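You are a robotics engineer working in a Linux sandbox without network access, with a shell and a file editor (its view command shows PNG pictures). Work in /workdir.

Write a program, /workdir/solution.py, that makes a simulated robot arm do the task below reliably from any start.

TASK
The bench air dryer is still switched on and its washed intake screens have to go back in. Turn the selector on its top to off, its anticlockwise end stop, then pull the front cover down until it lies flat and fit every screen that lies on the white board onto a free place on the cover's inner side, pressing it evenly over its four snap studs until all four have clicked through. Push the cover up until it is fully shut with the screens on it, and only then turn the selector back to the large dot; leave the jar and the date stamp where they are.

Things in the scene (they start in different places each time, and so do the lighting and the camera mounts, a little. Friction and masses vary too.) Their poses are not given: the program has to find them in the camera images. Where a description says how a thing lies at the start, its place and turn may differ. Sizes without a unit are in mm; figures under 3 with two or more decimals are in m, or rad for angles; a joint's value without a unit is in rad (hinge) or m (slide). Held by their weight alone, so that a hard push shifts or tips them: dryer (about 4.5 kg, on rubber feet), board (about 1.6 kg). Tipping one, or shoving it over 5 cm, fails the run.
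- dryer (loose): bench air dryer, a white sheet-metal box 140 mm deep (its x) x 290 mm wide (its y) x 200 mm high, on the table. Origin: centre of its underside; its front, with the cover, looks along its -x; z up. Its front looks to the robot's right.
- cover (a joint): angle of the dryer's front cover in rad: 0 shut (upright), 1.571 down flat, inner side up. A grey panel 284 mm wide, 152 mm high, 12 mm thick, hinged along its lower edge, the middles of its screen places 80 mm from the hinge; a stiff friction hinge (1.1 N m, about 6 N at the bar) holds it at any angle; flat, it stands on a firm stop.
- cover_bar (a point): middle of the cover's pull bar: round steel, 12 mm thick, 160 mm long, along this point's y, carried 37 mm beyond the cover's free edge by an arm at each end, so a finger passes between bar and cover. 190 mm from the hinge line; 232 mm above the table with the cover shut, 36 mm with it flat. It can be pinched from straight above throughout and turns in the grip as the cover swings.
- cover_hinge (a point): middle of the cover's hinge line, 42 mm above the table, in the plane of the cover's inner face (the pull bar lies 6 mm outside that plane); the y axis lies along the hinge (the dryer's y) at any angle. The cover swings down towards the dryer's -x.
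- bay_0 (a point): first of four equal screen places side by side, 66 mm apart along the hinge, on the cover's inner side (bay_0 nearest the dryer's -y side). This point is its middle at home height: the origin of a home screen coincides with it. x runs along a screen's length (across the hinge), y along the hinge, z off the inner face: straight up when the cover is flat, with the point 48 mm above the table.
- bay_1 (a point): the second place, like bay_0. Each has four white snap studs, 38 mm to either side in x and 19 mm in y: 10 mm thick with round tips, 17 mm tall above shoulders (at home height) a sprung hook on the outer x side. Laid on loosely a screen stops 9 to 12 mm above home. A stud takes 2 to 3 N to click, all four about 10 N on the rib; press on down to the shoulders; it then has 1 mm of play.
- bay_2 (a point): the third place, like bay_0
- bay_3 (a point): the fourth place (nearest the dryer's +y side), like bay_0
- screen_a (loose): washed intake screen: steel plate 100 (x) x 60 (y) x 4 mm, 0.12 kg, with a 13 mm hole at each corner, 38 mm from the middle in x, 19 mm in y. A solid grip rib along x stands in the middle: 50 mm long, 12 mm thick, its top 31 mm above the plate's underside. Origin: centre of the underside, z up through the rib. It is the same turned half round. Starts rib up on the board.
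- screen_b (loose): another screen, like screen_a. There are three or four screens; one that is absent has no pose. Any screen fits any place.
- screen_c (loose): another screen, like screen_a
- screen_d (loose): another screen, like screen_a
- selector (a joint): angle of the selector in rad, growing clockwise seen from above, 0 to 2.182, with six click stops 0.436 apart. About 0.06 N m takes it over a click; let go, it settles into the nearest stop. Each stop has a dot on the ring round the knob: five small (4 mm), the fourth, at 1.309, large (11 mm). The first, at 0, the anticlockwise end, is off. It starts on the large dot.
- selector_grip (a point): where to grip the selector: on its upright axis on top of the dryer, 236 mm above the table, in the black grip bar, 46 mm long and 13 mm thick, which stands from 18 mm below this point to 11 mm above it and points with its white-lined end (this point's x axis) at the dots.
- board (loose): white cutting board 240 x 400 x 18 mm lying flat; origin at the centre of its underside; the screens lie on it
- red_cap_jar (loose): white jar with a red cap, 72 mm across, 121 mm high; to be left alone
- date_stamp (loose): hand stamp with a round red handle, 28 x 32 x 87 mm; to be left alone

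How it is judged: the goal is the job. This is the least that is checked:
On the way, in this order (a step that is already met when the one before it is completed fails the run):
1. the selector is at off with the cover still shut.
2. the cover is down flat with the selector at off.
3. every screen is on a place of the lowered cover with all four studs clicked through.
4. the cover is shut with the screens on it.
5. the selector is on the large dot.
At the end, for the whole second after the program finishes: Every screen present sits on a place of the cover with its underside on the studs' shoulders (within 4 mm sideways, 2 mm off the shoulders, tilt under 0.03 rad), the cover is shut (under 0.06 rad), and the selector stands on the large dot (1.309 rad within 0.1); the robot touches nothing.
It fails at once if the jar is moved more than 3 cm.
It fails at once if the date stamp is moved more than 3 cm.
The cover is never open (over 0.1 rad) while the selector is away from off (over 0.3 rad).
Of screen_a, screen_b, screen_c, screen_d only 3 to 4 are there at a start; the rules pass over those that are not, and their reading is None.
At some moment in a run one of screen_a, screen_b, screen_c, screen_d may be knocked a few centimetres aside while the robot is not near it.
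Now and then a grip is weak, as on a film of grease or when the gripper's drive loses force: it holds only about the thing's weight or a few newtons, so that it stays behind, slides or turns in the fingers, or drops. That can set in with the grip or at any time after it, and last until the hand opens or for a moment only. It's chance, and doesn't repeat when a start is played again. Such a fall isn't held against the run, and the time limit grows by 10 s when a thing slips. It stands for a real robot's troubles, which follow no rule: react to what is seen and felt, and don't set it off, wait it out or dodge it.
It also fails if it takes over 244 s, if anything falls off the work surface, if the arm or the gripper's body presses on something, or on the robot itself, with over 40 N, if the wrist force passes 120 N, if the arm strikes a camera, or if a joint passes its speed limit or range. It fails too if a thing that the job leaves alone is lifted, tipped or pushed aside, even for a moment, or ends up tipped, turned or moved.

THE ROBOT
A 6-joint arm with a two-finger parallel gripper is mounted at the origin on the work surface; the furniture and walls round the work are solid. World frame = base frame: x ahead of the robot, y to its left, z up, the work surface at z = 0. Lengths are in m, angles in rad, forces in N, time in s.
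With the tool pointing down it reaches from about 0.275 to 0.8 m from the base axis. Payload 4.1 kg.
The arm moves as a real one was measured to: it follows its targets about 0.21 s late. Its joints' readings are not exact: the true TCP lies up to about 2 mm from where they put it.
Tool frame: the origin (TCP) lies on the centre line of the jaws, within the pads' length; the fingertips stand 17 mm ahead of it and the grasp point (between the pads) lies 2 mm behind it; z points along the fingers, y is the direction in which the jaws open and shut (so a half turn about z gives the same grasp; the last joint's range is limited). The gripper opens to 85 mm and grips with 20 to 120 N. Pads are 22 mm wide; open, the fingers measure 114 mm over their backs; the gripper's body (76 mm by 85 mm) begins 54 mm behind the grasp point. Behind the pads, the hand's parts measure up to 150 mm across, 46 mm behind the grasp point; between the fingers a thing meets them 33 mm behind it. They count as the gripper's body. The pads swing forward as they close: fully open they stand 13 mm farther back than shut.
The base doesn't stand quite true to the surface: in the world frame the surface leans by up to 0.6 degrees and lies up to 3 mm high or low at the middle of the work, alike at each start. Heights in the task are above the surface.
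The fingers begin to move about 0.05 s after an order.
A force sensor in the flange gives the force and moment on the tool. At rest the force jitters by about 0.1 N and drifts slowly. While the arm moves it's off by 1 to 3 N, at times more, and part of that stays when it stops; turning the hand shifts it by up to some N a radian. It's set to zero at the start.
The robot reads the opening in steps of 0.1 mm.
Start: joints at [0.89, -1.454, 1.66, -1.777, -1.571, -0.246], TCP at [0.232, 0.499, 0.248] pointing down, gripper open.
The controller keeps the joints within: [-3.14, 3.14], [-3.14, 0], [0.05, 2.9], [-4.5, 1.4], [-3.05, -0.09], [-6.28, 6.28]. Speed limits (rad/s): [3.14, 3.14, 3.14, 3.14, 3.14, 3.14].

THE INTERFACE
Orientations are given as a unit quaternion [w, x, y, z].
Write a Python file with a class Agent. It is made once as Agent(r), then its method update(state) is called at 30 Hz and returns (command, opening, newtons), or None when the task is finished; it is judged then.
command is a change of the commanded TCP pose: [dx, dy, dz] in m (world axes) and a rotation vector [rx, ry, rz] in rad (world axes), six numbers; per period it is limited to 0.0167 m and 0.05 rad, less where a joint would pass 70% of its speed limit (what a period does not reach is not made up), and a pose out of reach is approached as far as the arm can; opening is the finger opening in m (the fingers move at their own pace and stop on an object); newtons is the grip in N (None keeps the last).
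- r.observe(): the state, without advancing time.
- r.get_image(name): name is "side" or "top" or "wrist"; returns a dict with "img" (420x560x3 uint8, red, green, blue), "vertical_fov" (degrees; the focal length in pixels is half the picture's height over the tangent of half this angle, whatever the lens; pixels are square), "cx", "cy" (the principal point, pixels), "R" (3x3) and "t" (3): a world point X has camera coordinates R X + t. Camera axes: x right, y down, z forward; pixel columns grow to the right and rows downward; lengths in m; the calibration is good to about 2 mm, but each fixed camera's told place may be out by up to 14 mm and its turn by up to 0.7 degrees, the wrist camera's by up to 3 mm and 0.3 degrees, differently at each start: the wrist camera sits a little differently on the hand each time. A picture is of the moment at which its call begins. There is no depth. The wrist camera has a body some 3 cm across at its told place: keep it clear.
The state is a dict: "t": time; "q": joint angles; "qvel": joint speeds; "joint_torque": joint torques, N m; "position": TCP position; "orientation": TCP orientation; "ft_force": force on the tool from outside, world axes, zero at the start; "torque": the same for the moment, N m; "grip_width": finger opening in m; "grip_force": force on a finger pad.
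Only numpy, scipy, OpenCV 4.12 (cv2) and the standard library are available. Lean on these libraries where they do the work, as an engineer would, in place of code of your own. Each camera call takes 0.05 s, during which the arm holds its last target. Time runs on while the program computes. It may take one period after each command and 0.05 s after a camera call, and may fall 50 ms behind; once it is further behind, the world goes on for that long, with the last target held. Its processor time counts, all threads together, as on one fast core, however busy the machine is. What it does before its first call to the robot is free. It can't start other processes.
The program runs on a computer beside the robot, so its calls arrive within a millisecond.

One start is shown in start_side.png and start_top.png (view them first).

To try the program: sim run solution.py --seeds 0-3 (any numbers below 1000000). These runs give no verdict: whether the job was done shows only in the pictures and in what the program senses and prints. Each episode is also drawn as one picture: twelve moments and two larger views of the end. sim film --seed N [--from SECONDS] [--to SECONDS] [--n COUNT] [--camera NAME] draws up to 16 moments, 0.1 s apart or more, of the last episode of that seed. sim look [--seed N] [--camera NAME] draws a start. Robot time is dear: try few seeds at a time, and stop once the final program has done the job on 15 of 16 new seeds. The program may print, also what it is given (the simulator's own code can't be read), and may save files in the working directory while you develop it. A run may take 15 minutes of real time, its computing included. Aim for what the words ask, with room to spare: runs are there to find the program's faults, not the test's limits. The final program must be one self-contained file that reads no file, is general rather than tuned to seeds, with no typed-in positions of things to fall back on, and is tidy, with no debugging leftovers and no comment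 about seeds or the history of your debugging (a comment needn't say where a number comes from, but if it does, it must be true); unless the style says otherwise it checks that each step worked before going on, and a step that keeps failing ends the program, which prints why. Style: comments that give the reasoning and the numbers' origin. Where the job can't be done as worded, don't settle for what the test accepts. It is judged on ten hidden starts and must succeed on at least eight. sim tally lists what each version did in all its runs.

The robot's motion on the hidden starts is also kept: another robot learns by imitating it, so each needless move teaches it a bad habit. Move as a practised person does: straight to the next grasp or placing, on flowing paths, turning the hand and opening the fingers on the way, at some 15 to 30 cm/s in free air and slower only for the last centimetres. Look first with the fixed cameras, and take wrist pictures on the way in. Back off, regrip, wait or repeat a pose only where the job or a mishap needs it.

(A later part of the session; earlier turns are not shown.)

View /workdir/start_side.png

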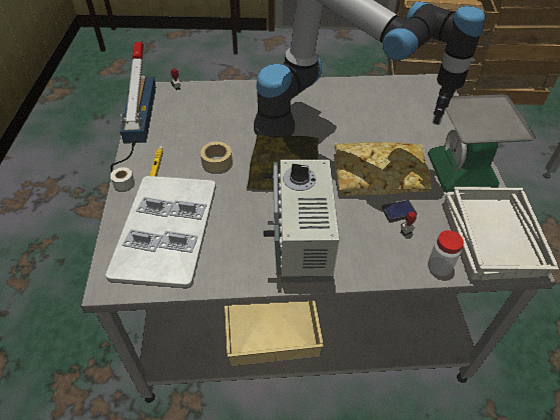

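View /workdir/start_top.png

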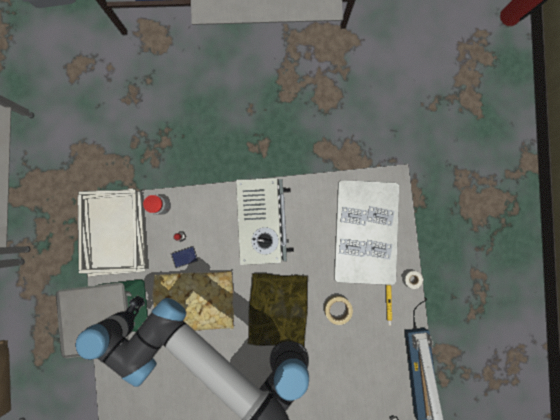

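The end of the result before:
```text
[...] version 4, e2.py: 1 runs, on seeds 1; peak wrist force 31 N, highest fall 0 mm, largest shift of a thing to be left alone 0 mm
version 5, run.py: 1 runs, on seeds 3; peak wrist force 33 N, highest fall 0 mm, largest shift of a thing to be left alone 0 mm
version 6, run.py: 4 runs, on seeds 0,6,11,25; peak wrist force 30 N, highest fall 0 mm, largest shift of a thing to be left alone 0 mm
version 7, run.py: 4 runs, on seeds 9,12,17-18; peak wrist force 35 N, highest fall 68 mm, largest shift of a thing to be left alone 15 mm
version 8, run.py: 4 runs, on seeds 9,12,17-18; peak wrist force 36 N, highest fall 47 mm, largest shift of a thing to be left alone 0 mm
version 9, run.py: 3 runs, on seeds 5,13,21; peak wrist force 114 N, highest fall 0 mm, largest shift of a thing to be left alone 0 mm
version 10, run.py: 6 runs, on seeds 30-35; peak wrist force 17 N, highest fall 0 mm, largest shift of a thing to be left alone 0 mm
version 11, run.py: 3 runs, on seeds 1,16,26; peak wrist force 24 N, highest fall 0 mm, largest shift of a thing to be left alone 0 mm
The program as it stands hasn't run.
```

```bash
cd /workdir && python3 -m pyflakes solution.py 2>&1 | head; awk 'length>120{print FILENAME": "FNR": "length}' p1.py p2.py; python3 - <<'E'
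import ast,re,collections
s=open('solution.py').read()
t=ast.parse(s)
names=set()
for n in ast.walk(t):
    if isinstance(n,(ast.FunctionDef,ast.ClassDef)): names.add(n.name)
    if isinstance(n,ast.Name) and isinstance(n.ctx,ast.Store): names.add(n.id)
    if isinstance(n,ast.Attribute) and isinstance(n.ctx,ast.Store): names.add(n.attr)
loads=collections.Counter()
for n in ast.walk(t):
    if isinstance(n,ast.Name) and isinstance(n.ctx,ast.Load): loads[n.id]+=1
    if isinstance(n,ast.Attribute) and isinstance(n.ctx,ast.Load): loads[n.attr]+=1
print([n for n in names if not loads[n]])
E
cat dev.py; grep -il "seed" solution.py
```

```text
['__init__', 'Agent', '_', 'update']

import pickle as _p, os as _os
_A=Agent; _fit=View.fit; _search=View.search
_T=[0]
def _six(T): return np.round(np.r_[T[:3,3],Rotation.from_matrix(T[:3,:3]).as_rotvec()]*1000,1).tolist()
import sys as _s
_L=[]
def _f(self,model,T,*a,**k):
    o=_fit(self,model,T,*a,**k);_L.append('%.2f fit %s %s d=%s agree %.2f'%(_T[0],_s._getframe(1).f_code.co_name,_six(o[0])[:3],_six(inverse(T)@o[0]),o[1]));return o
def _se(self,*a,**k):
    n=_s._getframe(1).f_code.co_name
    o=yield from _search(self,*a,**k);_L.append('%.2f search %s %s'%(_T[0],n,[(round(float(s),2),_six(T)[:3]) for s,T in o]));return o
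View.fit=_f;View.search=_se
class _R:
    def __init__(s,r): s.r=r;s.ims={}
    def observe(s): return s.r.observe()
    def get_image(s,n):
        st=s.r.observe();c=s.r.get_image(n);s.ims['%s%.2f'%(n[0],st['t'])]=dict(c,st=st,fn=_s._getframe(2).f_code.co_name);return c
class Agent(_A):
    def __init__(s,r): super().__init__(_R(r));s.log=[];s.ph=None
    def update(s,st):
        _T[0]=st['t']
        try: o=super().update(st)
        except Exception:
            import traceback;traceback.print_exc(file=_s.stdout);o=None
        g=s.job;names=[]
        while g is not None and getattr(g,'gi_frame',None): names.append(g.gi_code.co_name);g=g.gi_yieldfrom
        ph='/'.join(n for n in names[1:] if n not in('until','search','_se','arrive'))
        if ph!=s.ph: s.ph=ph;_L.append('%.2f == %s  at %s F %s w %.1f cover %.3f'%(st['t'],ph,np.round(s.arm.at*1000,1).tolist(),np.round(s.arm.force,1).tolist(),s.arm.width*1000,s.cover))
        if o is not None and 'inject' in globals(): o=inject(s,st,o,ph)
        s.log.append((dict(st,ft_force=s.arm.force,ph=ph),s.arm.sent[[0,1,2,5]].copy(),s.arm.opening))
        if o is None or st['t']>240:
            for n in('wrist','side'): s.r.get_image(n)
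            key=None;e=next(c for k,c in s.r.ims.items() if k[0]=='t')
            key='r%d'%(int(abs(e['t'][0])*1e7)%100000)
            _p.dump((s.log,s.r.ims),open('/workdir/d/%s.pkl'%key,'wb'));open('/workdir/d/%s.txt'%key,'w').write('\n'.join(_L)+'\n');print('KEY',key)
            return None
        return o
_sc=_A.see_cover
def _see_cover(s,v,e):
    e0=s.cover;yield from _sc(s,v,e);e=e0;_L.append('%.2f COVER expected %.3f seen %.3f'%(_T[0],e,s.cover))
_A.see_cover=_see_cover
```

```bash
cd /workdir && time sim run solution.py --seeds 100-103
```

```text
seed 100: ran (52.1 s)
  peaks (forces smoothed over 0.04 s; joint_speed as a share of its limit): {'wrist_N': 16.64, 'joint_speed': 0.46}
  printed:
    Done at 50.8 s: 4 screens fitted, cover shut, dryer on.
seed 101: ran (45.78 s)
  peaks (forces smoothed over 0.04 s; joint_speed as a share of its limit): {'wrist_N': 16.71, 'joint_speed': 0.46}
  printed:
    Done at 44.5 s: 3 screens fitted, cover shut, dryer on.
seed 102: ran (56.95 s, 0.1 s of it while the program computed)
  peaks (forces smoothed over 0.04 s; joint_speed as a share of its limit): {'wrist_N': 17.0, 'joint_speed': 0.46}
  printed:
    A screen has slipped out of the fingers. Looking where it lies.
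    Done at 55.6 s: 3 screens fitted, cover shut, dryer on.
seed 103: ran (54.16 s, 0.09 s of it while the program computed)
  peaks (forces smoothed over 0.04 s; joint_speed as a share of its limit): {'wrist_N': 17.6, 'joint_speed': 0.45}
  printed:
    Done at 52.9 s: 4 screens fitted, cover shut, dryer on.
seed 100 drawn, picture: /workdir/pics/film_73_100.png
seed 101 drawn, picture: /workdir/pics/film_73_101.png
seed 102 drawn, picture: /workdir/pics/film_73_102.png
seed 103 drawn, picture: /workdir/pics/film_73_103.png
4 run

real	5m31.354s
user	0m0.050s
sys	0m0.008s
```

View /workdir/pics/film_73_101.png

View /workdir/pics/film_73_102.png

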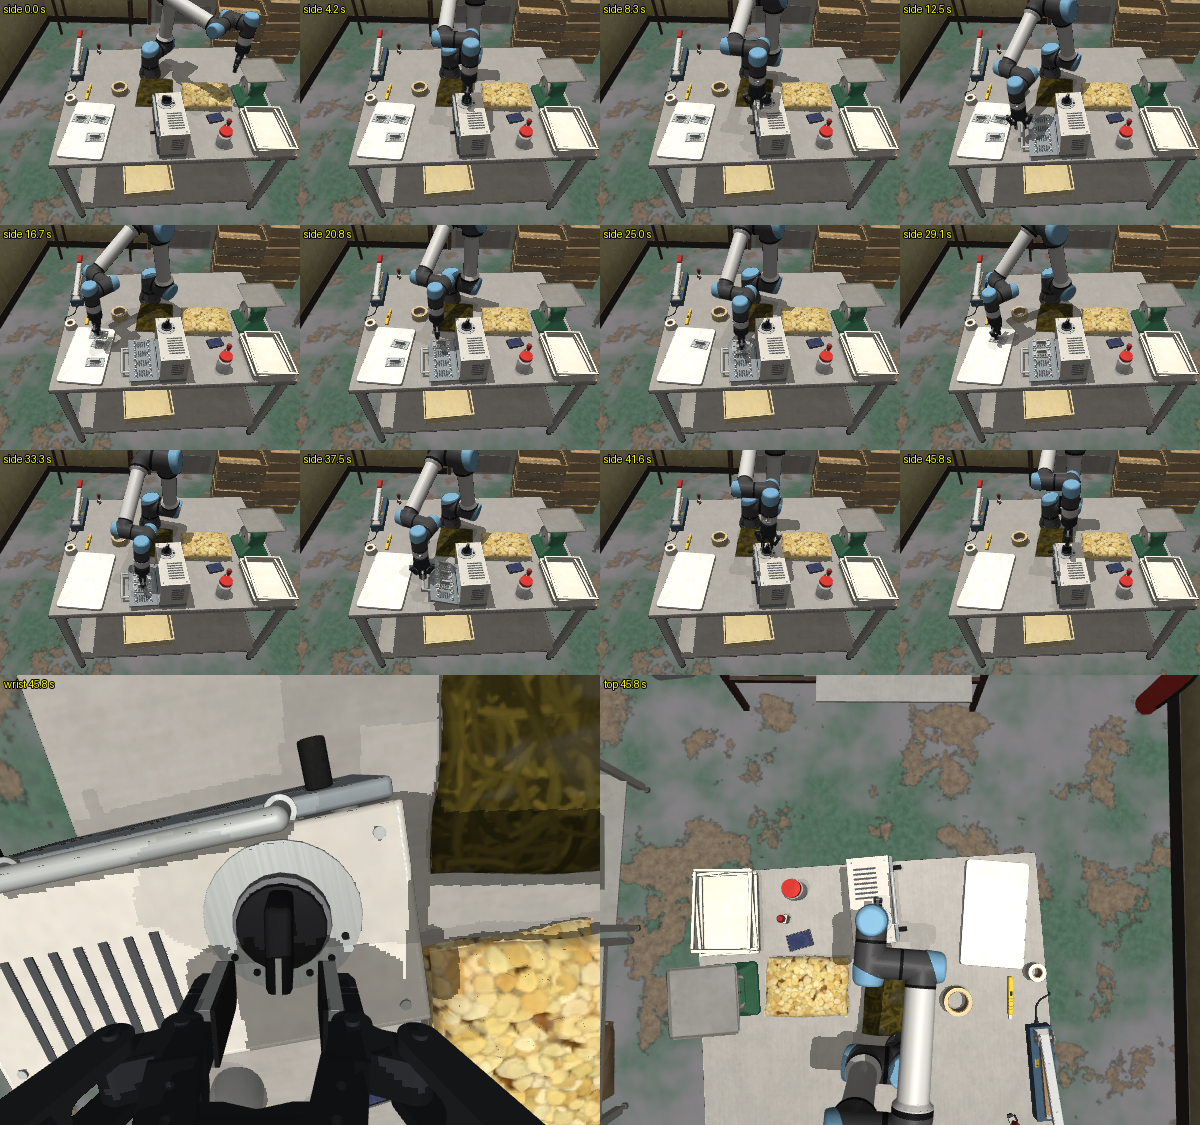

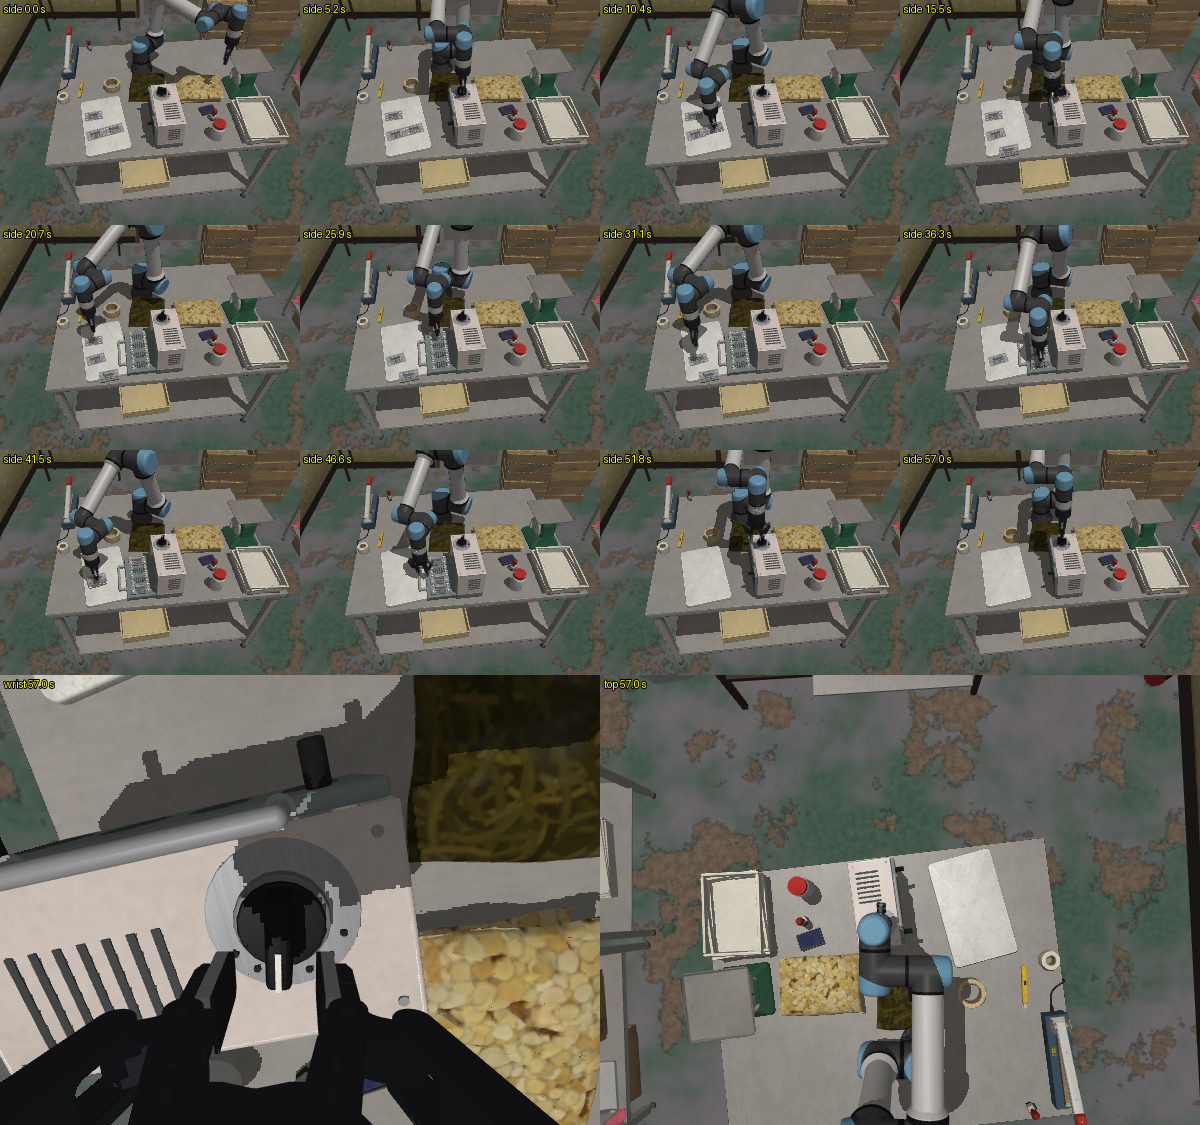

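```bash
cd /workdir && sim run solution.py --seeds 104-109 | grep -v "drawn\|printed"
```

```text
seed 104: ran (44.21 s, 0.06 s of it while the program computed)
  peaks (forces smoothed over 0.04 s; joint_speed as a share of its limit): {'wrist_N': 16.3, 'joint_speed': 0.46}
    Done at 42.9 s: 3 screens fitted, cover shut, dryer on.
seed 105: ran (46.44 s, 0.16 s of it while the program computed)
  peaks (forces smoothed over 0.04 s; joint_speed as a share of its limit): {'wrist_N': 16.66, 'joint_speed': 0.46}
    Done at 45.1 s: 3 screens fitted, cover shut, dryer on.
seed 106: ran (51.83 s, 0.2 s of it while the program computed)
  peaks (forces smoothed over 0.04 s; joint_speed as a share of its limit): {'wrist_N': 17.35, 'joint_speed': 0.45}
    Done at 50.5 s: 4 screens fitted, cover shut, dryer on.
seed 107: ran (46.12 s)
  peaks (forces smoothed over 0.04 s; joint_speed as a share of its limit): {'wrist_N': 17.35, 'joint_speed': 0.46}
    Done at 44.8 s: 3 screens fitted, cover shut, dryer on.
seed 108: ran (46.58 s)
  peaks (forces smoothed over 0.04 s; joint_speed as a share of its limit): {'wrist_N': 17.29, 'joint_speed': 0.47}
    Done at 45.3 s: 3 screens fitted, cover shut, dryer on.
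seed 109: ran (60.5 s)
  peaks (forces smoothed over 0.04 s; joint_speed as a share of its limit): {'wrist_N': 16.33, 'joint_speed': 0.46}
    A screen has slipped out of the fingers. Looking where it lies.
    Done at 59.2 s: 4 screens fitted, cover shut, dryer on.
6 run
```

```bash
cd /workdir && sim run solution.py --seeds 110-115 | grep -v "drawn\|printed"; sim tally | tail -2; ls pics | grep "_1[01][0-9]"
```

```text
seed 110: ran (52.33 s)
  peaks (forces smoothed over 0.04 s; joint_speed as a share of its limit): {'wrist_N': 16.24, 'joint_speed': 0.45}
    Done at 51.0 s: 4 screens fitted, cover shut, dryer on.
seed 111: ran (47.65 s)
  peaks (forces smoothed over 0.04 s; joint_speed as a share of its limit): {'wrist_N': 16.37, 'joint_speed': 0.45}
    A screen is not where it was; looking round.
    Done at 46.4 s: 3 screens fitted, cover shut, dryer on.
seed 112: ran (45.34 s, 0.06 s of it while the program computed)
  peaks (forces smoothed over 0.04 s; joint_speed as a share of its limit): {'wrist_N': 18.1, 'joint_speed': 0.42}
    Done at 44.0 s: 3 screens fitted, cover shut, dryer on.
seed 113: ran (47.15 s)
  peaks (forces smoothed over 0.04 s; joint_speed as a share of its limit): {'wrist_N': 17.22, 'joint_speed': 0.46}
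    Done at 45.9 s: 3 screens fitted, cover shut, dryer on.
seed 114: ran (46.15 s)
  peaks (forces smoothed over 0.04 s; joint_speed as a share of its limit): {'wrist_N': 17.03, 'joint_speed': 0.43}
    Done at 44.9 s: 3 screens fitted, cover shut, dryer on.
seed 115: ran (44.78 s, 0.07 s of it while the program computed)
  peaks (forces smoothed over 0.04 s; joint_speed as a share of its limit): {'wrist_N': 17.03, 'joint_speed': 0.47}
    Done at 43.5 s: 3 screens fitted, cover shut, dryer on.
6 run
version 11, run.py: 3 runs, on seeds 1,16,26; peak wrist force 24 N, highest fall 0 mm, largest shift of a thing to be left alone 0 mm
version 12, solution.py as it stands: 16 runs, on seeds 100-115; peak wrist force 18 N, highest fall 28 mm, largest shift of a thing to be left alone 0 mm
film_73_100.png
film_73_101.png
film_73_102.png
film_73_103.png
film_79_104.png
film_79_105.png
film_79_106.png
film_79_107.png
film_79_108.png
film_79_109.png
film_85_110.png
film_85_111.png
film_85_112.png
film_85_113.png
film_85_114.png
film_85_115.png
```

```bash
cd /workdir && python3 - <<'E'
import cv2,glob,numpy as np
fs=sorted(glob.glob('pics/film_*_1[01][0-9].png'),key=lambda f:f[-7:])
tops=[];wr=[]
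for f in fs:
    im=cv2.imread(f)
    t=im[675+130:675+380,600+150:600+530].copy(); cv2.putText(t,f[-7:-4],(4,20),0,0.7,(0,255,255),2); tops.append(t)
    w=im[675+60:675+350,100:480].copy(); cv2.putText(w,f[-7:-4],(4,20),0,0.7,(0,255,255),2); wr.append(w)
for n,l in(('tops',tops),('wr',wr)):
    cv2.imwrite('d/%s.png'%n,np.vstack([np.hstack(l[i:i+4]) for i in range(0,16,4)]))
E
sim film --seed 111 --from 10 --to 34 --n 16
```

View /workdir/d/tops.png

View /workdir/d/wr.png

```text
picture: /workdir/pics/part_0_111.png
```

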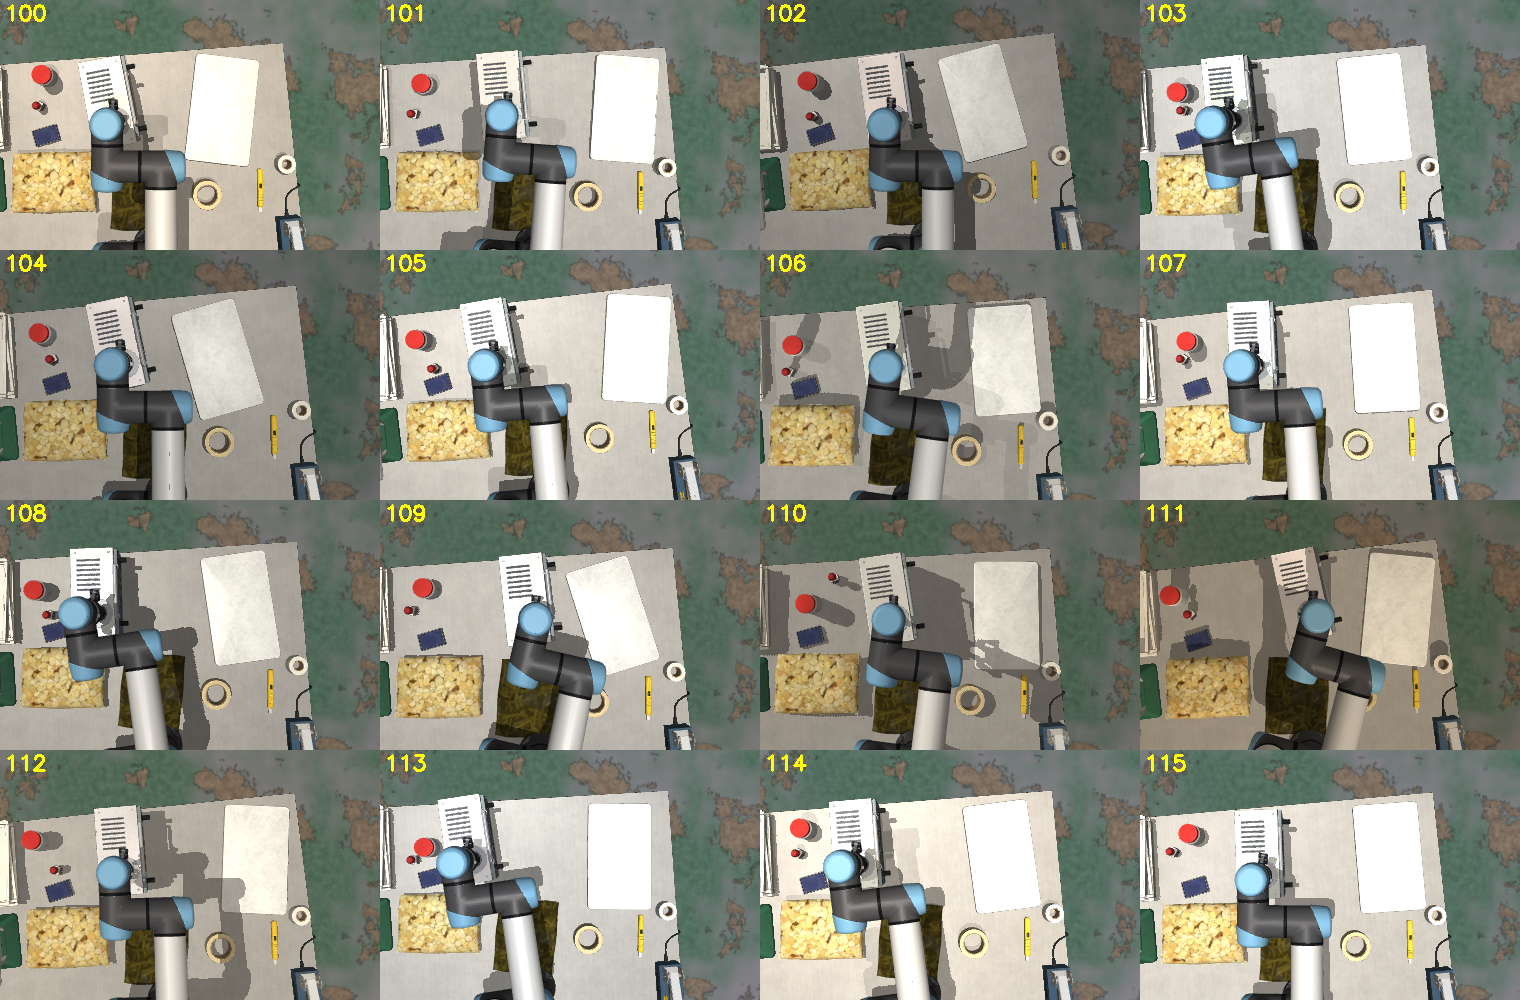

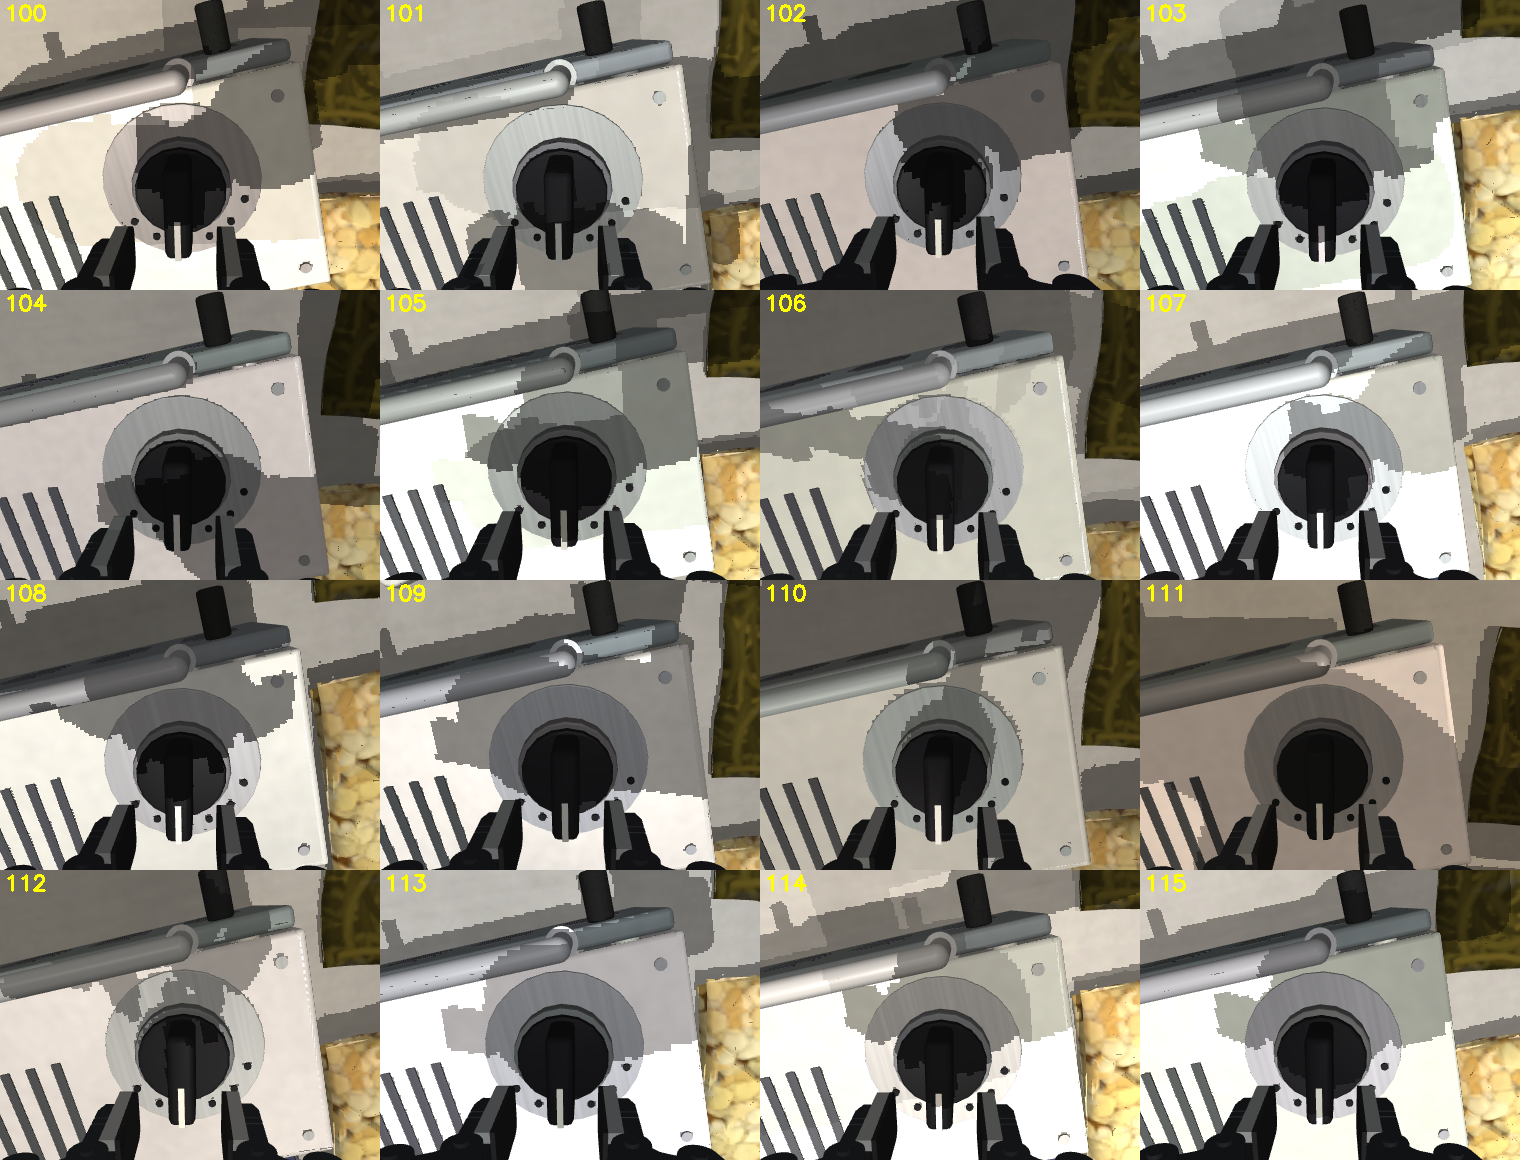

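View /workdir/pics/part_0_111.png

View /workdir/pics/film_79_109.png

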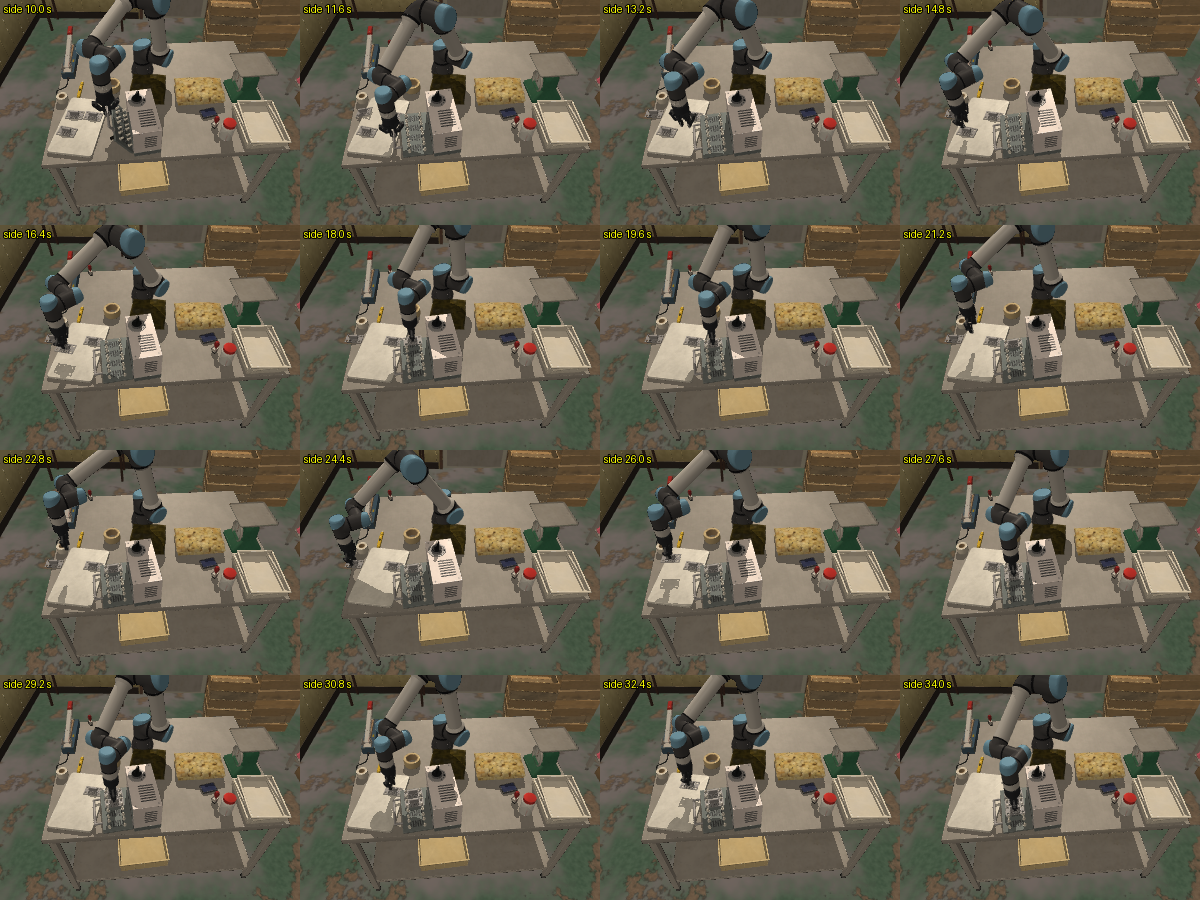

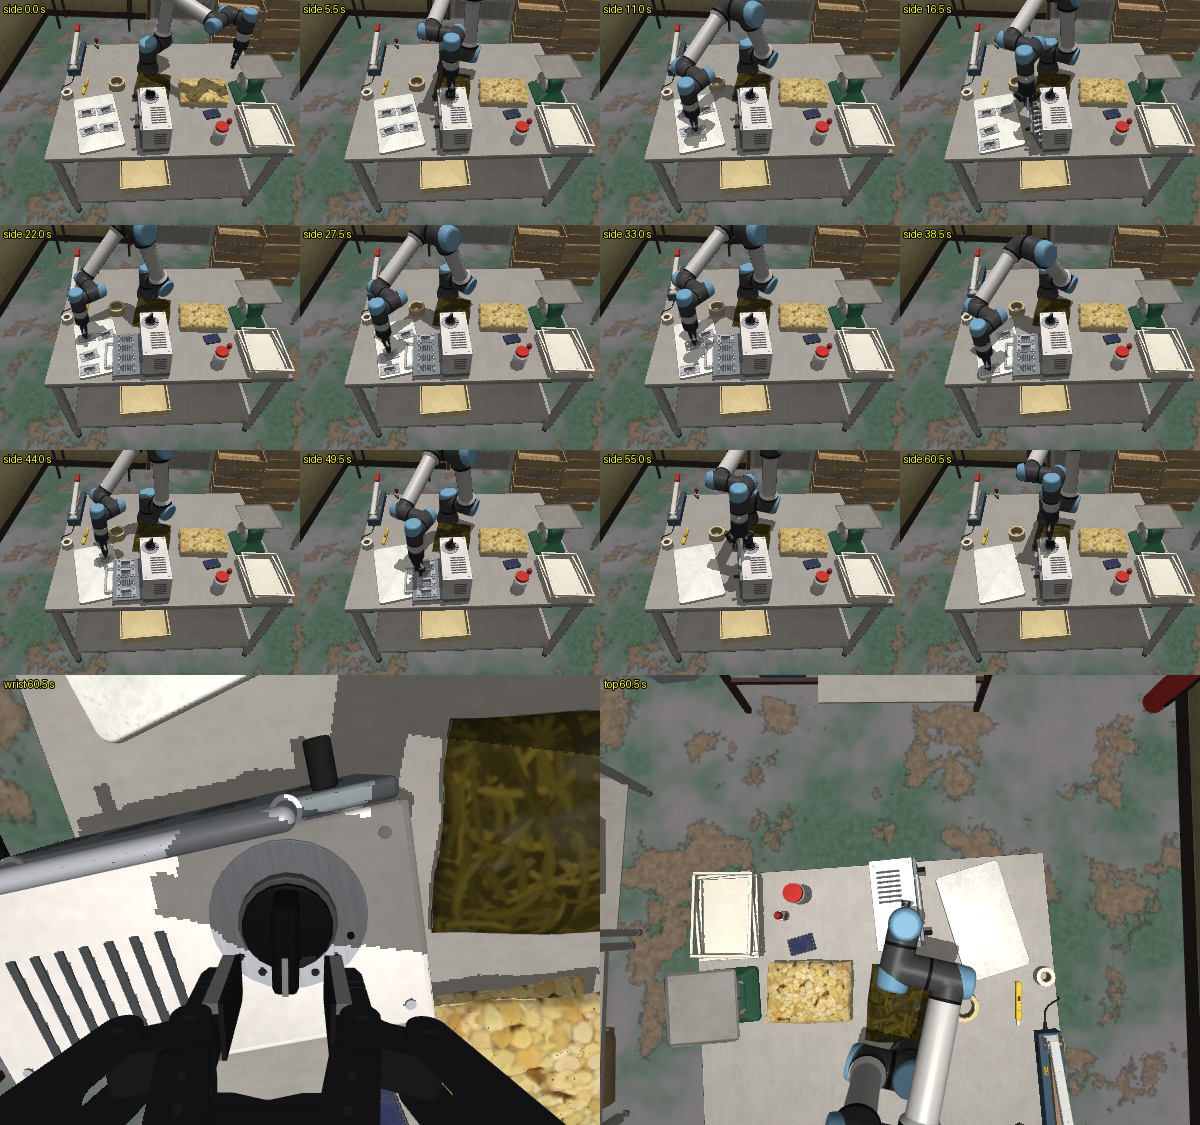

